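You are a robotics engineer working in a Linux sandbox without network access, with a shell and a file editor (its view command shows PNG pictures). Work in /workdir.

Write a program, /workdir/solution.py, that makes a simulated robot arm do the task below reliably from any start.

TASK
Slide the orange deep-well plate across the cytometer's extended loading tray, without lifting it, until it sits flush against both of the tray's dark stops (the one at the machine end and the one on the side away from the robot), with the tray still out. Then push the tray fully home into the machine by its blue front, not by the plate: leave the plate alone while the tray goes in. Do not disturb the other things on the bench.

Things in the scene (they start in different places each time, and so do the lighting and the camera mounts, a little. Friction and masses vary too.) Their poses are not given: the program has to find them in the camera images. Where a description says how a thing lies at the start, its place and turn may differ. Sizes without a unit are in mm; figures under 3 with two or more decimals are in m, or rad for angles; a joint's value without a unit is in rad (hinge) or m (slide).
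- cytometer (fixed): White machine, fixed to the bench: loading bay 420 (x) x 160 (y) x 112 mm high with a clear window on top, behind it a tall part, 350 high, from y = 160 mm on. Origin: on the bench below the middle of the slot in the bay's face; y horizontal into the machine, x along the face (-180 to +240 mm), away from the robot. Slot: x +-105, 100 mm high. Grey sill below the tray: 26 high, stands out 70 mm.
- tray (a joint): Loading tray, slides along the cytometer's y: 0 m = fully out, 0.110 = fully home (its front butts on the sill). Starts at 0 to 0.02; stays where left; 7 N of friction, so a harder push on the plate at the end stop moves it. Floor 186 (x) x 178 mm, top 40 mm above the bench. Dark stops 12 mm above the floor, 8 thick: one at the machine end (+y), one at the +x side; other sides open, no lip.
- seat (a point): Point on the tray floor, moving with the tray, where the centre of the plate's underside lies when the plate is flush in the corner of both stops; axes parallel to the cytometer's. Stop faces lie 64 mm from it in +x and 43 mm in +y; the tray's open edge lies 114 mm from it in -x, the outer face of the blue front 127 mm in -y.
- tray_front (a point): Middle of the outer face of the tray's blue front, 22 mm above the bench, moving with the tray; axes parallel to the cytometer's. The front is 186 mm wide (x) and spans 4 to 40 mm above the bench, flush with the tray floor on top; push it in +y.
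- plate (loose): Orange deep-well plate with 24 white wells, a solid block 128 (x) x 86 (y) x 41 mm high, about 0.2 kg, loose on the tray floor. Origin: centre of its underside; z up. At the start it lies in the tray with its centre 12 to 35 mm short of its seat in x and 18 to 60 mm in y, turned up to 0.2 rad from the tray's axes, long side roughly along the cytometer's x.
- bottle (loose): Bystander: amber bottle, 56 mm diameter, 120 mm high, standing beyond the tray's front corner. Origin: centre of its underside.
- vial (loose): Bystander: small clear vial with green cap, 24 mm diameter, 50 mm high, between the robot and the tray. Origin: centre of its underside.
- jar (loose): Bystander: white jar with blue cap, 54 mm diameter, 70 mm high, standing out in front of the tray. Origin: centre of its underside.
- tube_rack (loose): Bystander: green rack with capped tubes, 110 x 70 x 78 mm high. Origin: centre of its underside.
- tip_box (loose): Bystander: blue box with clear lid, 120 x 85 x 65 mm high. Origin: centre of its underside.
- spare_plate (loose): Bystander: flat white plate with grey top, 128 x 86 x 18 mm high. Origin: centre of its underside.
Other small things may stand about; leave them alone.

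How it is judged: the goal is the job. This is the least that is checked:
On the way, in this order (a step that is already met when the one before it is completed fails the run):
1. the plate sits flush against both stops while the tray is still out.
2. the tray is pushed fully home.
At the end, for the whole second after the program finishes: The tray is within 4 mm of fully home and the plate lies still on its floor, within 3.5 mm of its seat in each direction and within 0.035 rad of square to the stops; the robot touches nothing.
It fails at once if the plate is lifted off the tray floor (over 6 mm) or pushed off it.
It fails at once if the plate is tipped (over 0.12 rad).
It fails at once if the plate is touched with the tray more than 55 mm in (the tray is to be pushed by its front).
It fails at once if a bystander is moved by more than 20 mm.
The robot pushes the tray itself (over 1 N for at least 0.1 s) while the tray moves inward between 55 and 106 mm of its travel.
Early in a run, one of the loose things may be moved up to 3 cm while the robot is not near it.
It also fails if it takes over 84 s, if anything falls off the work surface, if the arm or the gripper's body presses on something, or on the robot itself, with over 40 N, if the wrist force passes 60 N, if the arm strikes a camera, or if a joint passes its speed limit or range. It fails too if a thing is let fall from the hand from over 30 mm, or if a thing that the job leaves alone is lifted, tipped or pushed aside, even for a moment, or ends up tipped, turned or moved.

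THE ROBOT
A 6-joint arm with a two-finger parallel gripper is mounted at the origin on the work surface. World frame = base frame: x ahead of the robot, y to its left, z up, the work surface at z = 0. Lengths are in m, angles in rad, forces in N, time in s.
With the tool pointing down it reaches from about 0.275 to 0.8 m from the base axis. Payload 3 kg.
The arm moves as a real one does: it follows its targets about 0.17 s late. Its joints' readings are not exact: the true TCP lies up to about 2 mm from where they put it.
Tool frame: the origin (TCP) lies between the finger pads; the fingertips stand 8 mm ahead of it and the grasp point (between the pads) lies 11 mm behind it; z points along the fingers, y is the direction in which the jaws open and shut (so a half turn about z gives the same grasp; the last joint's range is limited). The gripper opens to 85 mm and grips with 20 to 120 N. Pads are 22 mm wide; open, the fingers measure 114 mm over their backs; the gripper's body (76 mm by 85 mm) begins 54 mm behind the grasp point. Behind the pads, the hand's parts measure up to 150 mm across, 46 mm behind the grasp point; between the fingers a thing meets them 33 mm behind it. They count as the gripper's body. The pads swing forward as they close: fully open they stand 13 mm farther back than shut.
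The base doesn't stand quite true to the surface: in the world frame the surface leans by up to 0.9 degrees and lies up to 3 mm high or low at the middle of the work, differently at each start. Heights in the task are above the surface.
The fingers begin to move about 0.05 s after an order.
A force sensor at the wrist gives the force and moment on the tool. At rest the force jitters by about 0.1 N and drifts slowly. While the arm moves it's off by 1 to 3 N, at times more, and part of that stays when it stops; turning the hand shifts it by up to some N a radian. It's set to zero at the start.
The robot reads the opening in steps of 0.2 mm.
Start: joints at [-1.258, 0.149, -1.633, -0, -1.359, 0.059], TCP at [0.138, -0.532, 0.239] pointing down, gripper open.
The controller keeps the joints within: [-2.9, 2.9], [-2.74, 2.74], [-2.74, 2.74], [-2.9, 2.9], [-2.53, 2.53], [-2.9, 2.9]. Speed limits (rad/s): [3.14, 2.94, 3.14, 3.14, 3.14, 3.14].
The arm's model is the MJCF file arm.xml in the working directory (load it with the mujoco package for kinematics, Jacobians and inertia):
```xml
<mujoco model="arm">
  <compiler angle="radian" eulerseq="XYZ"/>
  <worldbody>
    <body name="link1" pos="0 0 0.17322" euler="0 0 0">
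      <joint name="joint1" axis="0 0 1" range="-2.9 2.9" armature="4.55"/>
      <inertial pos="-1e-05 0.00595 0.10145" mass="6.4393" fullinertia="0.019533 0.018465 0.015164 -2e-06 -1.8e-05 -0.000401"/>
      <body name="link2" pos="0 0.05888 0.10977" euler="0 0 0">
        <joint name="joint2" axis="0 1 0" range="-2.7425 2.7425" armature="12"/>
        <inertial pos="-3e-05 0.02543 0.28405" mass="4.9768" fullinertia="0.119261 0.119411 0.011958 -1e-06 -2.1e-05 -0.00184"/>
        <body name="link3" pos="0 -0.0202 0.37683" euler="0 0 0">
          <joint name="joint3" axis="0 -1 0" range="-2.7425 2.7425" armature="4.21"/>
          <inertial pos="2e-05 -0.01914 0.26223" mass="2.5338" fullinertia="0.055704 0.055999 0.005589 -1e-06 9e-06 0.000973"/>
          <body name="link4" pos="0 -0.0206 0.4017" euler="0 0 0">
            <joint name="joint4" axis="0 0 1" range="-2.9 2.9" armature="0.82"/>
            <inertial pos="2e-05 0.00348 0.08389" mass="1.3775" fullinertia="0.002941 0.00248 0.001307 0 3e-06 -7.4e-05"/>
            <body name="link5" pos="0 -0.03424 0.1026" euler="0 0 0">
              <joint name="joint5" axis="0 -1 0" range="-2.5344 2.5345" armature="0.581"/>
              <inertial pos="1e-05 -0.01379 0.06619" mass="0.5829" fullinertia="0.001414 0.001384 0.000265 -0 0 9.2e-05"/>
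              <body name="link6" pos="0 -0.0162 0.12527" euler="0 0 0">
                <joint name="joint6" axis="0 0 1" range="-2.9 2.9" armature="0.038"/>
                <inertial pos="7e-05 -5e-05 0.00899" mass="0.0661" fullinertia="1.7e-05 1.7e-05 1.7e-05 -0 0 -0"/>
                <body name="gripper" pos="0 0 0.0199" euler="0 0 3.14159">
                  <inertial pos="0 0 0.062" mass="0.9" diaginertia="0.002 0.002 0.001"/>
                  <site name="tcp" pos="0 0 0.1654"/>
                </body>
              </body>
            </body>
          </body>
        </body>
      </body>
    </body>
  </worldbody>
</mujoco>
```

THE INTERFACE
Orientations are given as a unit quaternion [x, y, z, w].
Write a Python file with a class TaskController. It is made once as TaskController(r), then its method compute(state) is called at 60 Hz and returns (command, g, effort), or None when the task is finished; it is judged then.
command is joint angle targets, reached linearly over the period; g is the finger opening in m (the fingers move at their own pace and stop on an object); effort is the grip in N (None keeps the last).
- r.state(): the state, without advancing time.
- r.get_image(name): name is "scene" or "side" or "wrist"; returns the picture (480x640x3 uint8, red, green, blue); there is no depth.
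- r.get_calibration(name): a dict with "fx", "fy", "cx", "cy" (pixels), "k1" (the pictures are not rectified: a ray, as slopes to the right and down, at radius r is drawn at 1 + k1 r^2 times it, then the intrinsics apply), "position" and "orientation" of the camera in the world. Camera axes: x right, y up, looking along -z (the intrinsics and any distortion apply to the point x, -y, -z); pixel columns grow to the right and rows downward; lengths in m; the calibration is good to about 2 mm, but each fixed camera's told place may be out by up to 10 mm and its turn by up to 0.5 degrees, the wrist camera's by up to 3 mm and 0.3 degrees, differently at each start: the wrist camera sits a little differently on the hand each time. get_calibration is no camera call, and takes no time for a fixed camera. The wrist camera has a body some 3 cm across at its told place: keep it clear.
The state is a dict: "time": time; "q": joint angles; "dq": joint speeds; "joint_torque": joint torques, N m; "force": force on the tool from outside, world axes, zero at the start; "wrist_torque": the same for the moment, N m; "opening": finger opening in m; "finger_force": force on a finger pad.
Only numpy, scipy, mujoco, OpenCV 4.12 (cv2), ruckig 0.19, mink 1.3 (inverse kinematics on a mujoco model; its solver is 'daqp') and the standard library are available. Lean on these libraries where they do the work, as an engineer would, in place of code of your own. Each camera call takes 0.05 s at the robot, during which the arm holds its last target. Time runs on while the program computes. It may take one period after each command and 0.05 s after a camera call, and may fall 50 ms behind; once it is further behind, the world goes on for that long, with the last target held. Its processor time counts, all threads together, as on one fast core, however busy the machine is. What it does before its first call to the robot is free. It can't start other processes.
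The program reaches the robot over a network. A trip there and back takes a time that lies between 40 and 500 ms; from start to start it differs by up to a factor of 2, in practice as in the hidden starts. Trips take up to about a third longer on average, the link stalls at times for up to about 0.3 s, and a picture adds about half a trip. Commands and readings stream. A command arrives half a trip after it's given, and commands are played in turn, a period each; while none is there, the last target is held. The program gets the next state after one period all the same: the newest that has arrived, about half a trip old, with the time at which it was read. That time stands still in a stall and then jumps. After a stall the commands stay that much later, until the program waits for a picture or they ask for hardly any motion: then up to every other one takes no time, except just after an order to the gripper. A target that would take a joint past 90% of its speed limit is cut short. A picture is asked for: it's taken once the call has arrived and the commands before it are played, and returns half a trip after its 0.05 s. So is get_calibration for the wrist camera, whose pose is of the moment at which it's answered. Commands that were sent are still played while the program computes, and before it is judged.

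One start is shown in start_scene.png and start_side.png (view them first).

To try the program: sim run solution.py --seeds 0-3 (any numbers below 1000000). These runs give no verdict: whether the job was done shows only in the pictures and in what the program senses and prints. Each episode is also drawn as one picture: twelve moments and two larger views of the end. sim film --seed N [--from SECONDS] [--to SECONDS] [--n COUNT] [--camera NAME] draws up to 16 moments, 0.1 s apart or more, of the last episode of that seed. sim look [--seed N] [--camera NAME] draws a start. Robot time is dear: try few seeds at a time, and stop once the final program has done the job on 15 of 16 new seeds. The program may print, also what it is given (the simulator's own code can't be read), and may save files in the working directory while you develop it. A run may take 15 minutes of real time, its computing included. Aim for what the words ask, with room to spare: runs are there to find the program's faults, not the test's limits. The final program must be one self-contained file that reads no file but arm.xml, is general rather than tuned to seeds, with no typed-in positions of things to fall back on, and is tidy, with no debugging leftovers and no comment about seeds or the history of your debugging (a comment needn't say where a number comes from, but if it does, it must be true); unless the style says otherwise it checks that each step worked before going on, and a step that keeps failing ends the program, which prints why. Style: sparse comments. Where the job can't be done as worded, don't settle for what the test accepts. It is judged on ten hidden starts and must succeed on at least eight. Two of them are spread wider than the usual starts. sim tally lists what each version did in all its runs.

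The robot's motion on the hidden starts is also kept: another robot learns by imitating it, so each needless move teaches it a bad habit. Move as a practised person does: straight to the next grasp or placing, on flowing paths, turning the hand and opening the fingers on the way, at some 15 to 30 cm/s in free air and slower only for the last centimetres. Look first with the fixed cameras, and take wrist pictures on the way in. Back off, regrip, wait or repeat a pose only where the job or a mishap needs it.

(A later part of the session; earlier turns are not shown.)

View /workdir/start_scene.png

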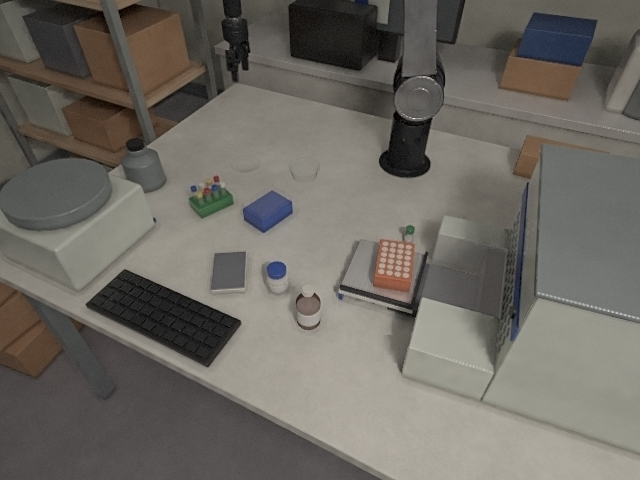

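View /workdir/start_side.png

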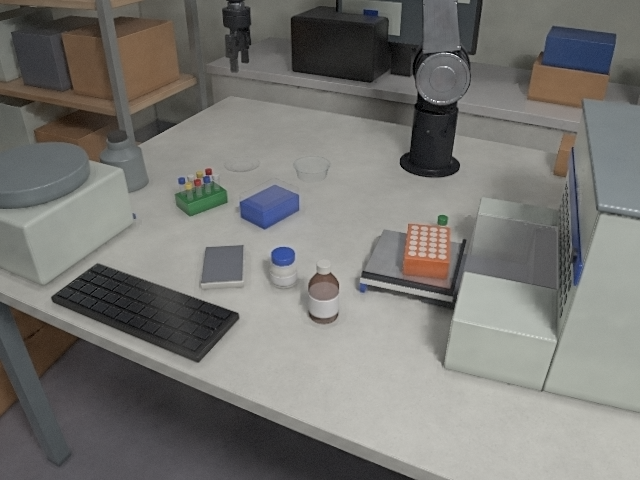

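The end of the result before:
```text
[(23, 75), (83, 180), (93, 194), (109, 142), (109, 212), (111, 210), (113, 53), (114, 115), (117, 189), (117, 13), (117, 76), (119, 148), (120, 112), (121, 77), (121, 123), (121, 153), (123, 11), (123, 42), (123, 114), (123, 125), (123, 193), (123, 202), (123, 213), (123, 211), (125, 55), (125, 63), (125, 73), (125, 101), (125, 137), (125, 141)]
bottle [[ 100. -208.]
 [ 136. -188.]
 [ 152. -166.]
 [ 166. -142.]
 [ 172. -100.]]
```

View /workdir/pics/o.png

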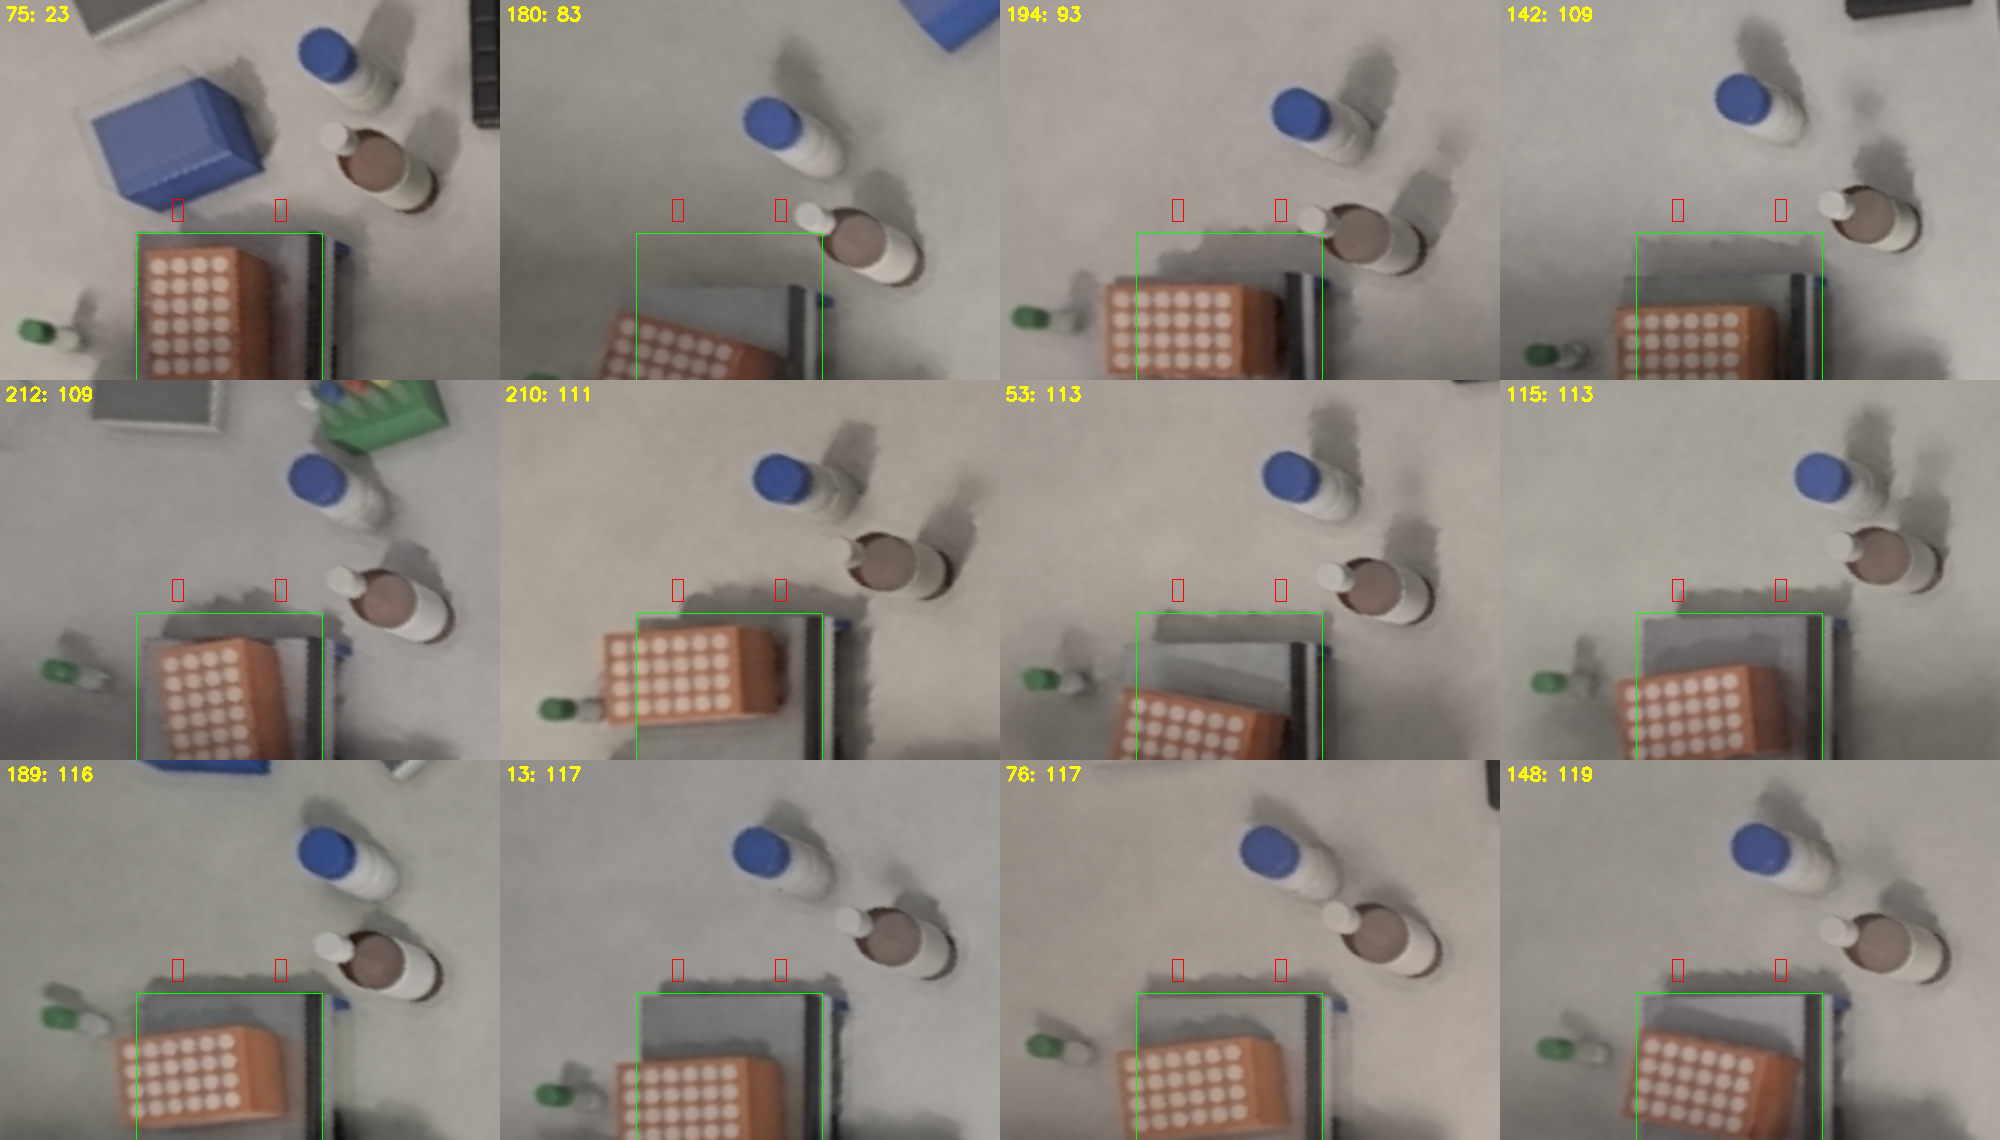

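```bash
cd /workdir && cmp solution.py dev/final_candidate.py && cat -n solution.py
```

```bash
cd /workdir && sim tally | tail -40; cat dev/rec.py
```

```text
     1	"""Seat the deep-well plate in the corner of the cytometer's tray, then push the tray home.
     2	
     3	The plate is wider than the jaws, so the open fingers straddle one of its corners and push on
     4	two faces at once. A plate that lies crosswise is first turned the same way, as with a spanner.
     5	"""
     6	from collections import deque
     7	
     8	import cv2
     9	import mink
    10	import mujoco
    11	import numpy as np
    12	from scipy.optimize import nnls
    13	from scipy.spatial.transform import Rotation
    14	
    15	cv2.setNumThreads(1)
    16	
    17	DT = 1 / 60
    18	X, Y, Z = np.eye(3)
    19	
    20	# Tray frame: origin at the seat, on the tray floor, axes as the cytometer's.
    21	PLATE = np.array([0.064, 0.043])  # half sizes, and so also where the stop faces lie
    22	PLATE_H, WELL_PITCH = 0.041, 0.019
    23	FLOOR_H, BAY_H, STOP_H, STOP_T = 0.040, 0.112, 0.012, 0.008
    24	OPEN_X, FRONT_Y = -0.114, -0.127
    25	STOP_SETBACK = (0.0002, 0.0027)  # of the stops' free ends from the open edge and the front
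    26	MID_X = (OPEN_X + PLATE[0] + STOP_T) / 2
    27	SLOT_HALF, BAY_NEAR_END = 0.105, 0.180
    28	TRAVEL, MAX_START = 0.110, 0.020
    29	FACE_Y = 0.063  # the bay's face with the tray fully out
    30	SEAT_FROM_PLATE = (0.02, 0.04, 0)  # middle of the range in which the seat is sought
    31	
    32	# The open hand.
    33	PAD_W, PAD_GAP, TIP_Z = 0.022, 0.085, -0.005
    34	HAND_HALF = np.array([0.014, 0.075])
    35	GRIP = 60
    36	
    37	# Fingertip heights above the tray floor.
    38	LOOK_Z, CHECK_Z, HOVER_Z, PUSH_Z, FRONT_Z = 0.150, 0.082, 0.065, 0.022, -0.018
    39	
    40	# The hand's yaw against the plate's long side sets where the two fingers touch it.
    41	SEAT_GRIP, TURN_GRIP = 0.96, 0.35
    42	CLEARANCE = 0.011
    43	MAX_SEAT_TURN = 0.4
    44	FLUSH = np.array([0.0015, 0.0015, 0.015])
    45	FRICTION_RADIUS = 0.052  # the sliding plate's friction torque over its friction force
    46	PAD_FRICTION = 0.65  # on the safe side
    47	
    48	FAST, MEDIUM, LOWER, PUSH, SLIDE, SLOW, CREEP = 0.28, 0.18, 0.12, 0.08, 0.05, 0.03, 0.012
    49	TURN_RATE = 1.7
    50	MAX_LEAD = 0.006
    51	SETTLE = 0.22
    52	PICTURE_AGE = 0.07  # against the state that arrives with it
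    53	TRIES = 5
    54	
    55	
    56	class Failure(Exception):
    57	    pass
    58	
    59	
    60	def frame(position=(0, 0, 0), rotation=np.eye(3)):
    61	    T = np.eye(4)
    62	    T[:3, :3], T[:3, 3] = rotation, position
    63	    return T
    64	
    65	
    66	def planar(x, y, yaw, z=0.0):
    67	    c, s = np.cos(yaw), np.sin(yaw)
    68	    return frame((x, y, z), [[c, -s, 0], [s, c, 0], [0, 0, 1]])
    69	
    70	
    71	def yaw_of(T):
    72	    return np.arctan2(T[1, 0], T[0, 0])
    73	
    74	
    75	def span(reach, step):
    76	    return np.arange(-reach, reach + step / 2, step)
    77	
    78	
    79	# ---------------------------------------------------------------- vision
    80	
    81	def camera_pose(calibration):
    82	    """Pose with x right, y down and z ahead."""
    83	    rotation = Rotation.from_quat(calibration["orientation"]).as_matrix()
    84	    return frame(calibration["position"], rotation * [1, -1, -1])
    85	
    86	
    87	class Lens:
    88	    """Turns a camera's pictures into pinhole pictures, NaN where there is no data."""
    89	    MARGIN = 30
    90	
    91	    def __init__(self, c):
    92	        K = np.array([[c["fx"], 0, c["cx"]], [0, c["fy"], c["cy"]], [0, 0, 1]])
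    93	        self.K = K + self.MARGIN * np.outer(X + Y, Z)
    94	        size = (640 + 2 * self.MARGIN, 480 + 2 * self.MARGIN)
    95	        self.maps = cv2.initUndistortRectifyMap(K, np.array([c["k1"], 0, 0, 0]), None, self.K, size, cv2.CV_32FC1)
    96	
    97	    def rectify(self, image):
    98	        return cv2.remap(image.astype(np.float32), *self.maps, cv2.INTER_LINEAR, borderValue=(np.nan,) * 3)
    99	
   100	
   101	class View:
   102	    def __init__(self, image, lens, pose):
   103	        rgb = lens.rectify(image)
   104	        self.K, self.pose = lens.K, pose
   105	        self.redness = np.nan_to_num((rgb[..., 0] - rgb[..., 1]) / (rgb[..., 0] + rgb[..., 1] + 20))
   106	        self.shade = np.log(cv2.cvtColor(rgb, cv2.COLOR_RGB2GRAY) + 20)
   107	
   108	    def homography(self, T, origin, du, dv):
   109	        """Maps (u, v) to the pixel of the point origin + u du + v dv of frame T."""
   110	        M = np.linalg.solve(self.pose, T)
   111	        return self.K @ (M[:3, :3] @ np.column_stack([du, dv, origin]) + np.outer(M[:3, 3], Z))
   112	
   113	    def edge_profile(self, T, start, end, across, offsets, polarity):
   114	        """Contrast along the line start-end of frame T, shifted by each of the offsets.
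   115	
   116	        polarity: +1 if it gets brighter towards `across`, -1 if darker.
   117	        """
   118	        step, count = offsets[1] - offsets[0], 64
   119	        H = self.homography(T, start + across * (offsets[0] - step), across * step, (end - start) / (count - 1))
   120	        strip = cv2.warpPerspective(self.shade, H, (len(offsets) + 2, count), borderValue=np.nan,
   121	                                    flags=cv2.INTER_LINEAR | cv2.WARP_INVERSE_MAP)
   122	        rise = strip[:, 2:] - strip[:, :-2]
   123	        rise[np.isnan(rise)] = 0
   124	        return np.maximum(polarity * np.tanh(rise / 0.2).mean(axis=0), 0)
   125	
   126	
   127	def camera_shift(view, tool):
   128	    """How far the wrist camera sits from its told place, in the tool frame, from the open pads' outlines."""
   129	    eye = np.linalg.solve(tool, view.pose)[:3, 3]
   130	    offsets = span(0.008, 0.0002)
   131	    normals, distances = [], []
   132	    for side in (-1, 1):
   133	        corner = np.array([-PAD_W / 2, side * PAD_GAP / 2, TIP_Z])
   134	        for along, across in ((X * PAD_W, -side * Y), (-Z * PAD_W, -X)):
   135	            profile = view.edge_profile(tool, corner + 0.25 * along, corner + 0.75 * along, across, offsets, 1)
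   136	            seen = offsets[np.convolve(profile, np.ones(5), "same").argmax()] * across
   137	            normal = np.cross(corner + seen - eye, along)
   138	            normals.append(normal / np.linalg.norm(normal))
   139	            distances.append(-normals[-1] @ seen)
   140	    shift, residual, *_ = np.linalg.lstsq(np.array(normals), np.array(distances))
   141	    return shift if np.sqrt(residual[0]) < 0.0004 and np.linalg.norm(shift) < 0.006 else None
   142	
   143	
   144	def spot_plate(view):
   145	    """Rough place of the plate: the most orange patch ahead of the robot and within its reach."""
   146	    step, size = 0.004, (170, 300)
   147	    origin = np.array([0.25, -0.6, FLOOR_H])
   148	    H = view.homography(np.eye(4), origin, X * step, Y * step)
   149	    redness = cv2.warpPerspective(view.redness, H, size, flags=cv2.INTER_LINEAR | cv2.WARP_INVERSE_MAP)
   150	    _, best, _, cell = cv2.minMaxLoc(cv2.GaussianBlur(np.clip(redness - 0.04, 0, 0.12), None, 0.04 / step))
   151	    return origin[:2] + step * np.array(cell) if best > 0.025 else None
   152	
   153	
   154	def find_plate(view, redness):
   155	    """Pose of the plate's underside from its grid of wells; the plate is then masked out of the view."""
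   156	    orange = (view.redness > redness).astype(np.uint8)
   157	    contours, tree = cv2.findContours(orange, cv2.RETR_CCOMP, cv2.CHAIN_APPROX_NONE)
   158	    H = view.homography(np.eye(4), Z * (FLOOR_H + PLATE_H), X, Y)
   159	    wells = []
   160	    for contour, (*_, parent) in zip(contours, tree[0] if contours else []):
   161	        if parent >= 0 and len(contour) > 30:
   162	            outline = cv2.perspectiveTransform(contour.astype(np.float32), np.linalg.inv(H))
   163	            centre, axes, _ = cv2.fitEllipse(outline * 1000)
   164	            if 13 < min(axes) and max(axes) < min(19, 1.12 * min(axes)):
   165	                wells.append(complex(*centre) / 1000)
   166	                body = contours[parent]
   167	    if len(wells) < 12:
   168	        return None
   169	    wells = np.array(wells)
   170	    links = (wells[:, None] - wells).ravel()
   171	    links = links[np.abs(np.abs(links) / WELL_PITCH - 1) < 0.2]
   172	    cell = np.abs(links).mean() * np.exp(0.25j * np.angle(np.sum(links ** 4)))
   173	    grid = np.round((wells - wells[0]) / cell)
   174	    if np.ptp(grid.imag) > np.ptp(grid.real):
   175	        grid = grid * 1j
   176	    if (np.ptp(grid.real), np.ptp(grid.imag)) != (5, 3):
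   177	        return None
   178	    model = WELL_PITCH * np.column_stack([grid.real - grid.real.min() - 2.5, grid.imag - grid.imag.min() - 1.5,
   179	                                          np.zeros(len(grid))])
   180	    pixels = cv2.perspectiveTransform(np.column_stack([wells.real, wells.imag])[None], H)[0]
   181	    _, rvec, tvec = cv2.solvePnP(model, pixels, view.K, None)
   182	    error = np.abs(cv2.projectPoints(model, rvec, tvec, view.K, None)[0][:, 0] - pixels).max()
   183	    plate = view.pose @ frame(tvec[:, 0], cv2.Rodrigues(rvec)[0]) @ frame(-Z * PLATE_H)
   184	    if error > 2 or plate[2, 2] < np.cos(0.06):
   185	        return None
   186	    mask = cv2.fillConvexPoly(np.zeros_like(orange), cv2.convexHull(body), 1)
   187	    view.shade[cv2.dilate(mask, np.ones((5, 5))) > 0] = np.nan
   188	    return plate
   189	
   190	
   191	def tray_edges(axis, eye, ends):
   192	    """The tray's edges across one axis as seen from `eye`: (start, end, polarity)."""
   193	    across, along = (X, Y) if axis == 0 else (Y, X)
   194	    low, inner, outer = np.array([OPEN_X, FRONT_Y]), PLATE, PLATE + STOP_T
   195	    whole, stop_end = (low[1 - axis], inner[1 - axis]), (inner[1 - axis] + 0.001, outer[1 - axis] - 0.001)
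   196	    lines = [(inner[axis], STOP_H, whole, -1), (inner[axis], 0, whole, -1),
   197	             (low[axis] + 0.0005, 0, whole, -1), (low[axis] + 0.0013, 0, whole, 1)]  # the floor's dark bevel
   198	    if ends:
   199	        lines.append((low[axis] + STOP_SETBACK[axis], STOP_H, stop_end, -1))
   200	    if axis == 0:  # the end stop's outer edge is lost against the machine's dark inside
   201	        lines.append((outer[0], STOP_H * (eye[0] < outer[0]), whole, 1))
   202	    return [(across * at + along * a + Z * z, across * at + along * b + Z * z, polarity)
   203	            for at, z, (a, b), polarity in lines]
   204	
   205	
   206	def fit_tray(view, guess, reach, step, turn, turn_step, ends=False):
   207	    """The tray frame near a guess whose edges show the most contrast, and the weaker axis's score.
   208	
   209	    The stops' short end edges only help once the guess is close.
   210	    """
   211	    offsets = span(reach, step)
   212	    eye = np.linalg.solve(guess, view.pose)[:2, 3]
   213	    edges = [tray_edges(axis, eye, ends) for axis in (0, 1)]
   214	    centre = planar(MID_X, FRONT_Y / 3, 0)
   215	    results = []
   216	    for yaw in span(turn, turn_step):
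   217	        T = guess @ centre @ planar(0, 0, yaw) @ np.linalg.inv(centre)
   218	        profiles = [sum(view.edge_profile(T, a, b, across, offsets, polarity) for a, b, polarity in group)
   219	                    for group, across in zip(edges, (X, Y))]
   220	        results.append((T @ planar(*(offsets[p.argmax()] for p in profiles), 0), [p.max() for p in profiles]))
   221	    tray, scores = max(results, key=lambda result: sum(result[1]))
   222	    return tray, min(scores)
   223	
   224	
   225	def find_face(view, tray):
   226	    """The y of the bay's face in the tray frame, or None unless its foot and its window's edge agree."""
   227	    offsets = FACE_Y - 0.018 + span(0.022, 0.0005)
   228	    agreement = 1.0
   229	    for near, far, height in ((-BAY_NEAR_END, -SLOT_HALF, 0), (-SLOT_HALF, 0, BAY_H)):
   230	        middle = np.array([MID_X, 0, height - FLOOR_H])
   231	        profile = view.edge_profile(tray, middle + X * near, middle + X * far, Y, offsets, 1)
   232	        agreement *= np.sqrt(np.convolve(profile, np.ones(3) / 3, "same"))
   233	    face = offsets[agreement.argmax()]
   234	    rival = agreement[np.abs(offsets - face) > 0.004].max()
   235	    return face if agreement.max() > max(0.12, 2 * rival) else None
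   236	
   237	
   238	# ---------------------------------------------------------------- pushing
   239	# Plate and hand poses here are (x, y, yaw) in the tray frame. side = 1 straddles the plate's
   240	# (-x, -y) corner and side = -1 its (+x, -y) corner.
   241	
   242	def contacts(grip, side):
   243	    """Where the fingers touch the plate's long and short face, in the plate's frame."""
   244	    return (PAD_GAP * np.diag([np.sin(grip), np.cos(grip)]) - PLATE) * [side, 1]
   245	
   246	
   247	def straddle(plate, grip, side=1, clearance=0.0):
   248	    heading = np.array([side * np.cos(grip), np.sin(grip)])
   249	    centre = contacts(grip, side).mean(axis=0) - heading * PAD_W / 2 - clearance * np.array([side, 1])
   250	    return np.r_[(planar(*plate) @ [*centre, 0, 1])[:2], plate[2] + np.arctan2(heading[1], heading[0])]
   251	
   252	
   253	def extent(half_sizes, yaw):
   254	    return np.abs(planar(0, 0, yaw)[:2, :2]) @ half_sizes
   255	
   256	
   257	def plan_turn(start, face):
   258	    """Plate poses for a turn to nearly square that both fingers can drive without slipping.
   259	
   260	    Each step is a non-negative mix of pushes along the edges of the fingers' friction cones,
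   261	    chosen to keep the plate on the floor and off the stops, and the hand off the bay.
   262	    """
   263	    side, steps = np.sign(start[2]), 14
   264	    cone = np.arctan(PAD_FRICTION)
   265	    angles = np.array([np.pi / 2 - cone, np.pi / 2 + cone, -cone, cone])
   266	    pushes = np.array([side * np.cos(angles), np.sin(angles)])
   267	    points = np.repeat(contacts(TURN_GRIP, side), 2, axis=0).T
   268	    spins = (points[0] * pushes[1] - points[1] * pushes[0]) / FRICTION_RADIUS ** 2
   269	    yaws = np.linspace(start[2], 0.1 * side, steps + 1)
   270	    moves = np.hstack([planar(0, 0, yaw)[:2, :2] @ pushes for yaw in (yaws[1:] + yaws[:-1]) / 2])
   271	    shift_x, shift_y = np.kron(np.tri(steps), np.ones(4)) * moves[:, None]
   272	    room = []
   273	    for yaw in yaws[1:]:
   274	        size, hand = extent(PLATE, yaw), straddle([0, 0, yaw], TURN_GRIP, side)
   275	        high = PLATE - size - 0.004
   276	        high[1] = min(high[1], face - 0.008 - hand[1] - extent(HAND_HALF, hand[2])[1])
   277	        room.append([*(high - start[:2]), start[0] - size[0] - OPEN_X + 0.010])
   278	    weight = 5
   279	    system = np.block([[weight * np.vstack([shift_x, shift_y, -shift_x]), np.eye(3 * steps)],
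   280	                       [np.kron(np.eye(steps), spins), np.zeros((steps, 3 * steps))],
   281	                       [np.eye(4 * steps), np.zeros((4 * steps, 3 * steps))]])
   282	    mix, cost = nnls(system, np.r_[weight * np.transpose(room).ravel(), np.diff(yaws), np.zeros(4 * steps)])
   283	    mix = mix[:4 * steps]
   284	    path = np.column_stack([start[0] + shift_x @ mix, start[1] + shift_y @ mix, yaws[1:]])
   285	    return cost, side, np.vstack([start, path])
   286	
   287	
   288	def plan_slide(start):
   289	    """Plate poses that end square and just short of both stops, nearer the end stop."""
   290	    gap = np.array([0.003, 0.0015])
   291	    path = np.linspace(start, [*-gap, 0], 9)
   292	    path[:, 2] = start[2] * np.clip(np.linspace(1, -0.25, 9), 0, 1)
   293	    for pose in path[1:]:
   294	        pose[:2] = np.minimum(pose[:2], PLATE - extent(PLATE, pose[2]) - gap)
   295	    return path
   296	
   297	
   298	# ---------------------------------------------------------------- the arm
   299	
   300	class Arm:
   301	    """Moves the downward-pointing hand. Poses are (x, y, z, yaw); motions are generators."""
   302	
   303	    def __init__(self):
   304	        model = mujoco.MjModel.from_xml_path("arm.xml")
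   305	        self.commanded, self.measured = mink.Configuration(model), mink.Configuration(model)
   306	        self.task = mink.FrameTask("tcp", "site", position_cost=1, orientation_cost=1)
   307	        self.forces = deque(maxlen=20)
   308	        self.target = None
   309	
   310	    def tool_at(self, q):
   311	        self.measured.update(q)
   312	        return self.measured.get_transform_frame_to_world("tcp", "site").as_matrix()
   313	
   314	    def sense(self, state):
   315	        self.tool = self.tool_at(state["q"])
   316	        self.forces.append(state["force"])
   317	        self.force = np.mean(list(self.forces)[-3:], axis=0)
   318	        if self.target is None:
   319	            self.commanded.update(state["q"])
   320	            self.target = np.r_[self.tool[:3, 3], yaw_of(self.tool)]
   321	
   322	    def jolt(self):
   323	        """Recent change in the sideways force, which the sensor's slow errors hardly affect."""
   324	        return np.linalg.norm((self.force - self.forces[0])[:2])
   325	
   326	    def joint_targets(self):
   327	        x, y, z, yaw = self.target
   328	        self.task.set_target(mink.SE3.from_matrix(planar(x, y, yaw, z) @ np.diag([1, -1, -1, 1])))
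   329	        for _ in range(2):
   330	            self.commanded.integrate_inplace(mink.solve_ik(self.commanded, [self.task], 1, "daqp", 1e-6), 1)
   331	        return self.commanded.q.copy()
   332	
   333	    def glide(self, legs, blend=0.35, stop=lambda: False):
   334	        """Follow (pose, speed) legs as one motion with rounded corners, until the end or `stop`."""
   335	        poses, times = [self.target], [0.0]
   336	        for pose, speed in legs:
   337	            change = pose - poses[-1]
   338	            times.append(times[-1] + max(np.linalg.norm(change[:3]) / speed, abs(change[3]) / TURN_RATE))
   339	            poses.append(pose)
   340	        window = np.hanning(round(blend / DT) + 2)[1:-1]
   341	        clock = np.arange(2 - len(window), np.ceil(times[-1] / DT) + len(window)) * DT
   342	        path = [np.convolve(np.interp(clock, times, axis), window / window.sum(), "valid")
   343	                for axis in np.transpose(poses)]
   344	        for pose in np.transpose(path):
   345	            self.target = pose
   346	            yield
   347	            if stop():
   348	                return
   349	
   350	    def press(self, direction, zero, force, reach):
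   351	        """Creep along `direction` until `force` resists; returns whether that was within `reach`.
   352	
   353	        The target leads the last reading by at most MAX_LEAD, which bounds the force however
   354	        late the readings are.
   355	        """
   356	        limit = self.target[:3] @ direction + reach
   357	        for _ in range(round((1 + 2 * reach / CREEP) / DT)):
   358	            if (zero - self.force) @ direction > force:
   359	                return True
   360	            room = min(self.tool[:3, 3] @ direction + MAX_LEAD, limit) - self.target[:3] @ direction
   361	            self.target = self.target + np.r_[direction, 0] * np.clip(room, 0, CREEP * DT)
   362	            yield
   363	        return False
   364	
   365	
   366	# ---------------------------------------------------------------- the job
   367	
   368	class TaskController:
   369	    def __init__(self, r):
   370	        self.r = r
   371	        self.arm = Arm()
   372	        self.lens = self.mount = None
   373	        self.mount_checked = False
   374	        self.tray = None
   375	        self.face = FACE_Y - MAX_START  # the nearest it can be, until it has been seen
   376	        self.job = self.run()
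   377	
   378	    def compute(self, state):
   379	        self.arm.sense(state)
   380	        try:
   381	            next(self.job)
   382	        except StopIteration:
   383	            return None
   384	        return self.arm.joint_targets(), PAD_GAP, GRIP
   385	
   386	    def run(self):
   387	        try:
   388	            yield from self.approach()
   389	            yield from self.seat_plate()
   390	            yield from self.close_tray()
   391	        except Failure as failure:
   392	            print("Stopped:", failure)
   393	
   394	    def at(self, hand, height):
   395	        """Arm pose for a hand pose in the tray frame with the fingertips at `height`."""
   396	        return np.r_[(self.tray @ [hand[0], hand[1], height + TIP_Z, 1])[:3], hand[2] + yaw_of(self.tray)]
   397	
   398	    def hand(self):
   399	        """The last reading of the hand's pose, in the tray frame."""
   400	        T = np.linalg.solve(self.tray, self.arm.tool)
   401	        return np.r_[T[:2, 3], yaw_of(T)]
   402	
   403	    def survey(self):
   404	        """From a fixed camera, a frame with the tray's heading at the plate's rough place."""
   405	        for name in ("scene", "side"):
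   406	            calibration = self.r.get_calibration(name)
   407	            view = View(self.r.get_image(name), Lens(calibration), camera_pose(calibration))
   408	            spot = spot_plate(view)
   409	            if spot is not None:
   410	                tray, _ = fit_tray(view, planar(*spot, 0, FLOOR_H) @ frame(SEAT_FROM_PLATE), 0.06, 0.002, 0.4, 0.02)
   411	                return planar(*spot, yaw_of(tray), FLOOR_H)
   412	        raise Failure("neither fixed camera shows the plate")
   413	
   414	    def wrist_view(self):
   415	        for _ in range(round(SETTLE / DT)):
   416	            yield
   417	        for _ in range(4):
   418	            image, state = self.r.get_image("wrist"), self.r.state()
   419	            if np.linalg.norm(state["dq"]) < 0.05:
   420	                break
   421	        tool = self.arm.tool_at(state["q"] - PICTURE_AGE * state["dq"])
   422	        view = View(image, self.lens, tool @ self.mount)
   423	        if not self.mount_checked and (shift := camera_shift(view, tool)) is not None:
   424	            self.mount, self.mount_checked = frame(shift) @ self.mount, True
   425	            view.pose = tool @ self.mount
   426	        return view
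   427	
   428	    def look(self, first=False):
   429	        """Refine the tray frame and return the plate's pose in it, rising for a wider view if need be."""
   430	        for attempt in range(3):
   431	            if attempt:
   432	                yield from self.arm.glide([(self.arm.target + [0, 0, 0.05, 0], MEDIUM)])
   433	            view = yield from self.wrist_view()
   434	            found = (find_plate(view, redness) for redness in (0.10, 0.06, 0.15))
   435	            plate = next((pose for pose in found if pose is not None), None)
   436	            if plate is None:
   437	                continue
   438	            known = np.linalg.solve(plate, self.tray)
   439	            if first:
   440	                tray = plate @ planar(0, 0, yaw_of(known)) @ frame(SEAT_FROM_PLATE)
   441	                tray, _ = fit_tray(view, tray, 0.065, 0.001, 0.2, 0.01)
   442	            else:
   443	                tray = plate @ planar(*known[:2, 3], yaw_of(known))
   444	            tray, _ = fit_tray(view, tray, 0.02, 0.0005, 0.012, 0.004, ends=True)
   445	            tray, score = fit_tray(view, tray, 0.003, 0.0003, 0.006, 0.002, ends=True)
   446	            if score < (1.0 if first else 0.7):
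   447	                continue
   448	            if first:
   449	                self.face = find_face(view, tray) or self.face
   450	            else:
   451	                self.face -= np.linalg.solve(self.tray, tray)[1, 3]
   452	            self.tray = tray
   453	            plate = np.linalg.solve(tray, plate)
   454	            return np.r_[plate[:2, 3], (yaw_of(plate) + np.pi / 2) % np.pi - np.pi / 2]
   455	        raise Failure("the wrist camera does not show the plate and the tray clearly")
   456	
   457	    def approach(self):
   458	        calibration = self.r.get_calibration("wrist")
   459	        self.lens, self.mount = Lens(calibration), np.linalg.solve(self.arm.tool, camera_pose(calibration))
   460	        self.tray = self.survey()
   461	        yield from self.arm.glide([(self.at(straddle(np.zeros(3), SEAT_GRIP), LOOK_Z), FAST)], blend=0.5)
   462	
   463	    def seat_plate(self):
   464	        plate = yield from self.look(first=True)
   465	        for _ in range(TRIES):
   466	            push = self.turn if abs(plate[2]) > MAX_SEAT_TURN else self.slide
   467	            yield from push(plate)
   468	            plate = yield from self.look()
   469	            if np.all(np.abs(plate) < FLUSH):
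   470	                return
   471	            if FACE_Y - self.face > 2 * MAX_START:
   472	                raise Failure("the tray has slid too far in to go on pushing the plate")
   473	        raise Failure("the plate does not sit flush against both stops")
   474	
   475	    def pushing_legs(self, path, grip, side, speed):
   476	        """Legs that lower the fingers beside the plate's corner, close in and take it along `path`."""
   477	        beside = straddle(path[0], grip, side, CLEARANCE)
   478	        legs = [(self.at(beside, CHECK_Z - 0.005), MEDIUM), (self.at(beside, PUSH_Z), LOWER)]
   479	        return legs + [(self.at(straddle(pose, grip, side), PUSH_Z), speed if i else SLIDE)
   480	                       for i, pose in enumerate(path)]
   481	
   482	    def leaving_legs(self, grip, side):
   483	        """Legs that draw both fingers off the plate from where they are, and lift them."""
   484	        hand = self.hand()
   485	        plate_yaw = hand[2] - straddle(np.zeros(3), grip, side)[2]
   486	        hand[:2] -= planar(0, 0, plate_yaw)[:2, :2] @ [0.004 * side, 0.010]
   487	        return [(self.at(hand, PUSH_Z), SLIDE), (self.at(hand, CHECK_Z), MEDIUM)]
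   488	
   489	    def jammed(self):
   490	        """Whether the fingers, down beside the plate, have just met more than its sliding friction."""
   491	        height = np.linalg.solve(self.tray, self.arm.tool)[2, 3] - TIP_Z
   492	        return height < PUSH_Z + 0.01 and self.arm.jolt() > 5.5
   493	
   494	    def turn(self, plate):
   495	        """Swing the plate to nearly square, whichever way has more room."""
   496	        arm = self.arm
   497	        starts = [np.r_[plate[:2], yaw] for yaw in (plate[2] % np.pi, plate[2] % -np.pi) if abs(yaw) < 2]
   498	        _, side, path = min((plan_turn(start, self.face) for start in starts), key=lambda plan: plan[0])
   499	        yield from arm.glide(self.pushing_legs(path, TURN_GRIP, side, PUSH), stop=self.jammed)
   500	        yield from arm.glide(self.leaving_legs(TURN_GRIP, side)
   501	                             + [(self.at(straddle(path[-1], SEAT_GRIP, 1, CLEARANCE), CHECK_Z), MEDIUM)])
   502	
   503	    def slide(self, plate):
   504	        """Push the plate until the end stop is felt, then along it until the side stop is."""
   505	        arm = self.arm
   506	        seated = straddle(np.zeros(3), SEAT_GRIP)
   507	        legs = self.pushing_legs(plan_slide(plate), SEAT_GRIP, 1, SLIDE)
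   508	        legs.append((self.at(seated + [-0.001, 0.005, 0], PUSH_Z), CREEP / 2))
   509	        zero = arm.force
   510	
   511	        def end_stop_felt():
   512	            nonlocal zero
   513	            if self.hand()[1] < seated[1] - 0.004:
   514	                zero = arm.force
   515	            return (zero - arm.force) @ self.tray[:3, 1] > 3 or self.jammed()
   516	
   517	        yield from arm.glide(legs, stop=end_stop_felt)
   518	        yield from arm.press(self.tray[:3, 0], zero, 6, 0.012)
   519	        yield from arm.glide(self.leaving_legs(SEAT_GRIP, 1), blend=0.25)
   520	
   521	    def close_tray(self):
   522	        arm, inward = self.arm, self.tray[:3, 1]
   523	        touch_y = FRONT_Y - PAD_W / 2
   524	        remaining = TRAVEL - (FACE_Y - self.face)
   525	
   526	        def front(travel, height=FRONT_Z):
   527	            return self.at([MID_X, touch_y + travel, np.pi / 2], height)
   528	
   529	        def nearly_home_or_blocked():
   530	            return np.linalg.norm((arm.target - front(remaining))[:3]) < 0.0035 or arm.jolt() > 25
   531	
   532	        legs = [(front(-0.012, HOVER_Z), FAST), (front(-0.012), MEDIUM), (front(0.003), SLOW),
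   533	                (front(remaining - 0.005), PUSH), (front(remaining), CREEP)]
   534	        yield from arm.glide(legs, stop=nearly_home_or_blocked)
   535	        zero, home = arm.force, False
   536	        for force in (8, 14):
   537	            felt = yield from arm.press(inward, zero, force, 0.03)
   538	            travel = self.hand()[1] - touch_y
   539	            if home := felt and travel > remaining - 0.005:
   540	                break
   541	        yield from arm.glide([(front(travel - 0.012), PUSH), (front(travel - 0.025, HOVER_Z), MEDIUM)])
   542	        if not home:
   543	            raise Failure("the tray did not come to rest fully home")
```

```text
version 1, dev/grab.py: 8 runs, on seeds 0-7; peak wrist force 0 N, highest fall 0 mm, largest shift of a thing to be left alone 0 mm
version 2, dev/exp1.py: 2 runs, on seeds 0-1; peak wrist force 15 N, highest fall 0 mm, largest shift of a thing to be left alone 0 mm
version 3, dev/exp2.py: 2 runs, on seeds 2-3; peak wrist force 60 N, highest fall 0 mm, largest shift of a thing to be left alone 0 mm
version 4, dev/exp2.py: 2 runs, on seeds 4-5; peak wrist force 20 N, highest fall 0 mm, largest shift of a thing to be left alone 0 mm
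version 5, dev/exp3.py: 2 runs, on seeds 174,178; peak wrist force 1 N, highest fall 0 mm, largest shift of a thing to be left alone 0 mm
version 6, dev/rec.py: 3 runs, on seeds 2,6-7; peak wrist force 25 N, highest fall 0 mm, largest shift of a thing to be left alone 0 mm
version 7, dev/rec.py: 4 runs, on seeds 8-11; peak wrist force 28 N, highest fall 0 mm, largest shift of a thing to be left alone 0 mm
version 8, dev/rec.py: 4 runs, on seeds 40,62,82,181; peak wrist force 30 N, highest fall 0 mm, largest shift of a thing to be left alone 0 mm
version 9, dev/watch.py: 6 runs, on seeds 8-13; peak wrist force 0 N, highest fall 0 mm, largest shift of a thing to be left alone 0 mm
version 10, dev/rec.py: 16 runs, on seeds 1000-1015; peak wrist force 30 N, highest fall 0 mm, largest shift of a thing to be left alone 0 mm
version 11, solution.py as it stands: 2 runs, on seeds 75,191; peak wrist force 27 N, highest fall 0 mm, largest shift of a thing to be left alone 0 mm
# dev wrapper: runs solution.py, records everything, then looks at the plate through the window
import pickle, os, time
exec(open('/workdir/solution.py').read()); Base=TaskController
np.set_printoptions(precision=1,suppress=True)
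class Spy:
    def __init__(s,r,o): s.r=r; s.o=o
    def state(s): return s.r.state()
    def get_calibration(s,n): c=s.r.get_calibration(n); s.o.rec['cal'][n]=c; return c
    def get_image(s,n):
        im=s.r.get_image(n); s.o.rec['pics'].append(dict(n=n,im=im,st=s.r.state(),i=len(s.o.rec['log']))); return im
_press=Arm.press
def press(a,d,zero,force,reach):
    o=a.o; t=o.t; ok=yield from _press(a,d,zero,force,reach)
    h=np.linalg.solve(o.tray,a.tool)[:2,3]; ref=straddle(np.zeros(3),SEAT_GRIP)[:2] if h[1]>-.035 and abs(yaw_of(np.linalg.solve(o.tray,a.tool))-1.57)>.2 else np.array([MID_X,FRONT_Y-PAD_W/2])
    print('%.2f-%.2f press'%(t,o.t),ok,'at',(h-ref)*1e3,'F',(a.force-zero)@o.tray[:3,:3]); return ok
Arm.press=press
SC=[0]; _fit=fit_tray
def fit_tray(*a,**k):
    T,sc=_fit(*a,**k); SC[0]=sc; return T,sc
_face=find_face
def find_face(*a):
    f=_face(*a)
    if f is None: print('NO FACE')
    return f
_plan=plan_turn
def plan_turn(*a):
    o=_plan(*a); print('   plan cost %.1f'%(o[0]*1e3),o[1],o[2][-1]*[1e3,1e3,57.3]); return o
class TaskController(Base):
    def __init__(s,r):
        s.rec=dict(cal={},pics=[],log=[],looks=[]); super().__init__(Spy(r,s)); s.arm.o=s
        s.name='/workdir/data/run%d_%d.pkl'%(int(time.time())%1000000,os.getpid()*1000%997+int.from_bytes(os.urandom(2)))
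    def compute(s,st):
        s.t=st['time']; out=super().compute(st); s.rec['log'].append((st,s.arm.target.copy(),s.arm.tool.copy())); return out
    def look(s,first=False):
        old=s.tray; n=len(s.rec['pics']); p=yield from super().look(first)
        s.rec['looks'].append(dict(tray=s.tray,plate=p,face=s.face,mount=s.mount,first=first,pic=len(s.rec['pics'])-1,old=old))
        d=np.linalg.solve(old,s.tray)
        print('%.2f look'%s.t,len(s.rec['pics'])-n,'plate',p*[1e3,1e3,57.3],'tray in %.1f'%((FACE_Y-s.face)*1e3),'dtray',np.r_[d[:2,3]*1e3,yaw_of(d)*57.3],s.mount_checked,'v %.3f'%np.linalg.norm(s.rec['pics'][-1]['st']['dq']),'dz %.1f'%(d[2,3]*1e3),'score %.1f'%SC[0])
        return p
    def run(s):
        yield from super().run()
        print('%.2f done'%s.t,s.name); s.rec['end']=len(s.rec['log'])
        if os.path.exists('/workdir/dev/AUDIT') and hasattr(s,'face'):
            yield from s.arm.glide([(s.arm.target+[0,0,.06,0],.25),(s.at([-.01,.03,np.pi/2],.15),.25)])
            v=yield from s.wrist_view(); s.rec['audit']=v.pose; s.rec['last']=s.r.r.get_image('scene')
        pickle.dump(s.rec,open(s.name,'wb'))
```

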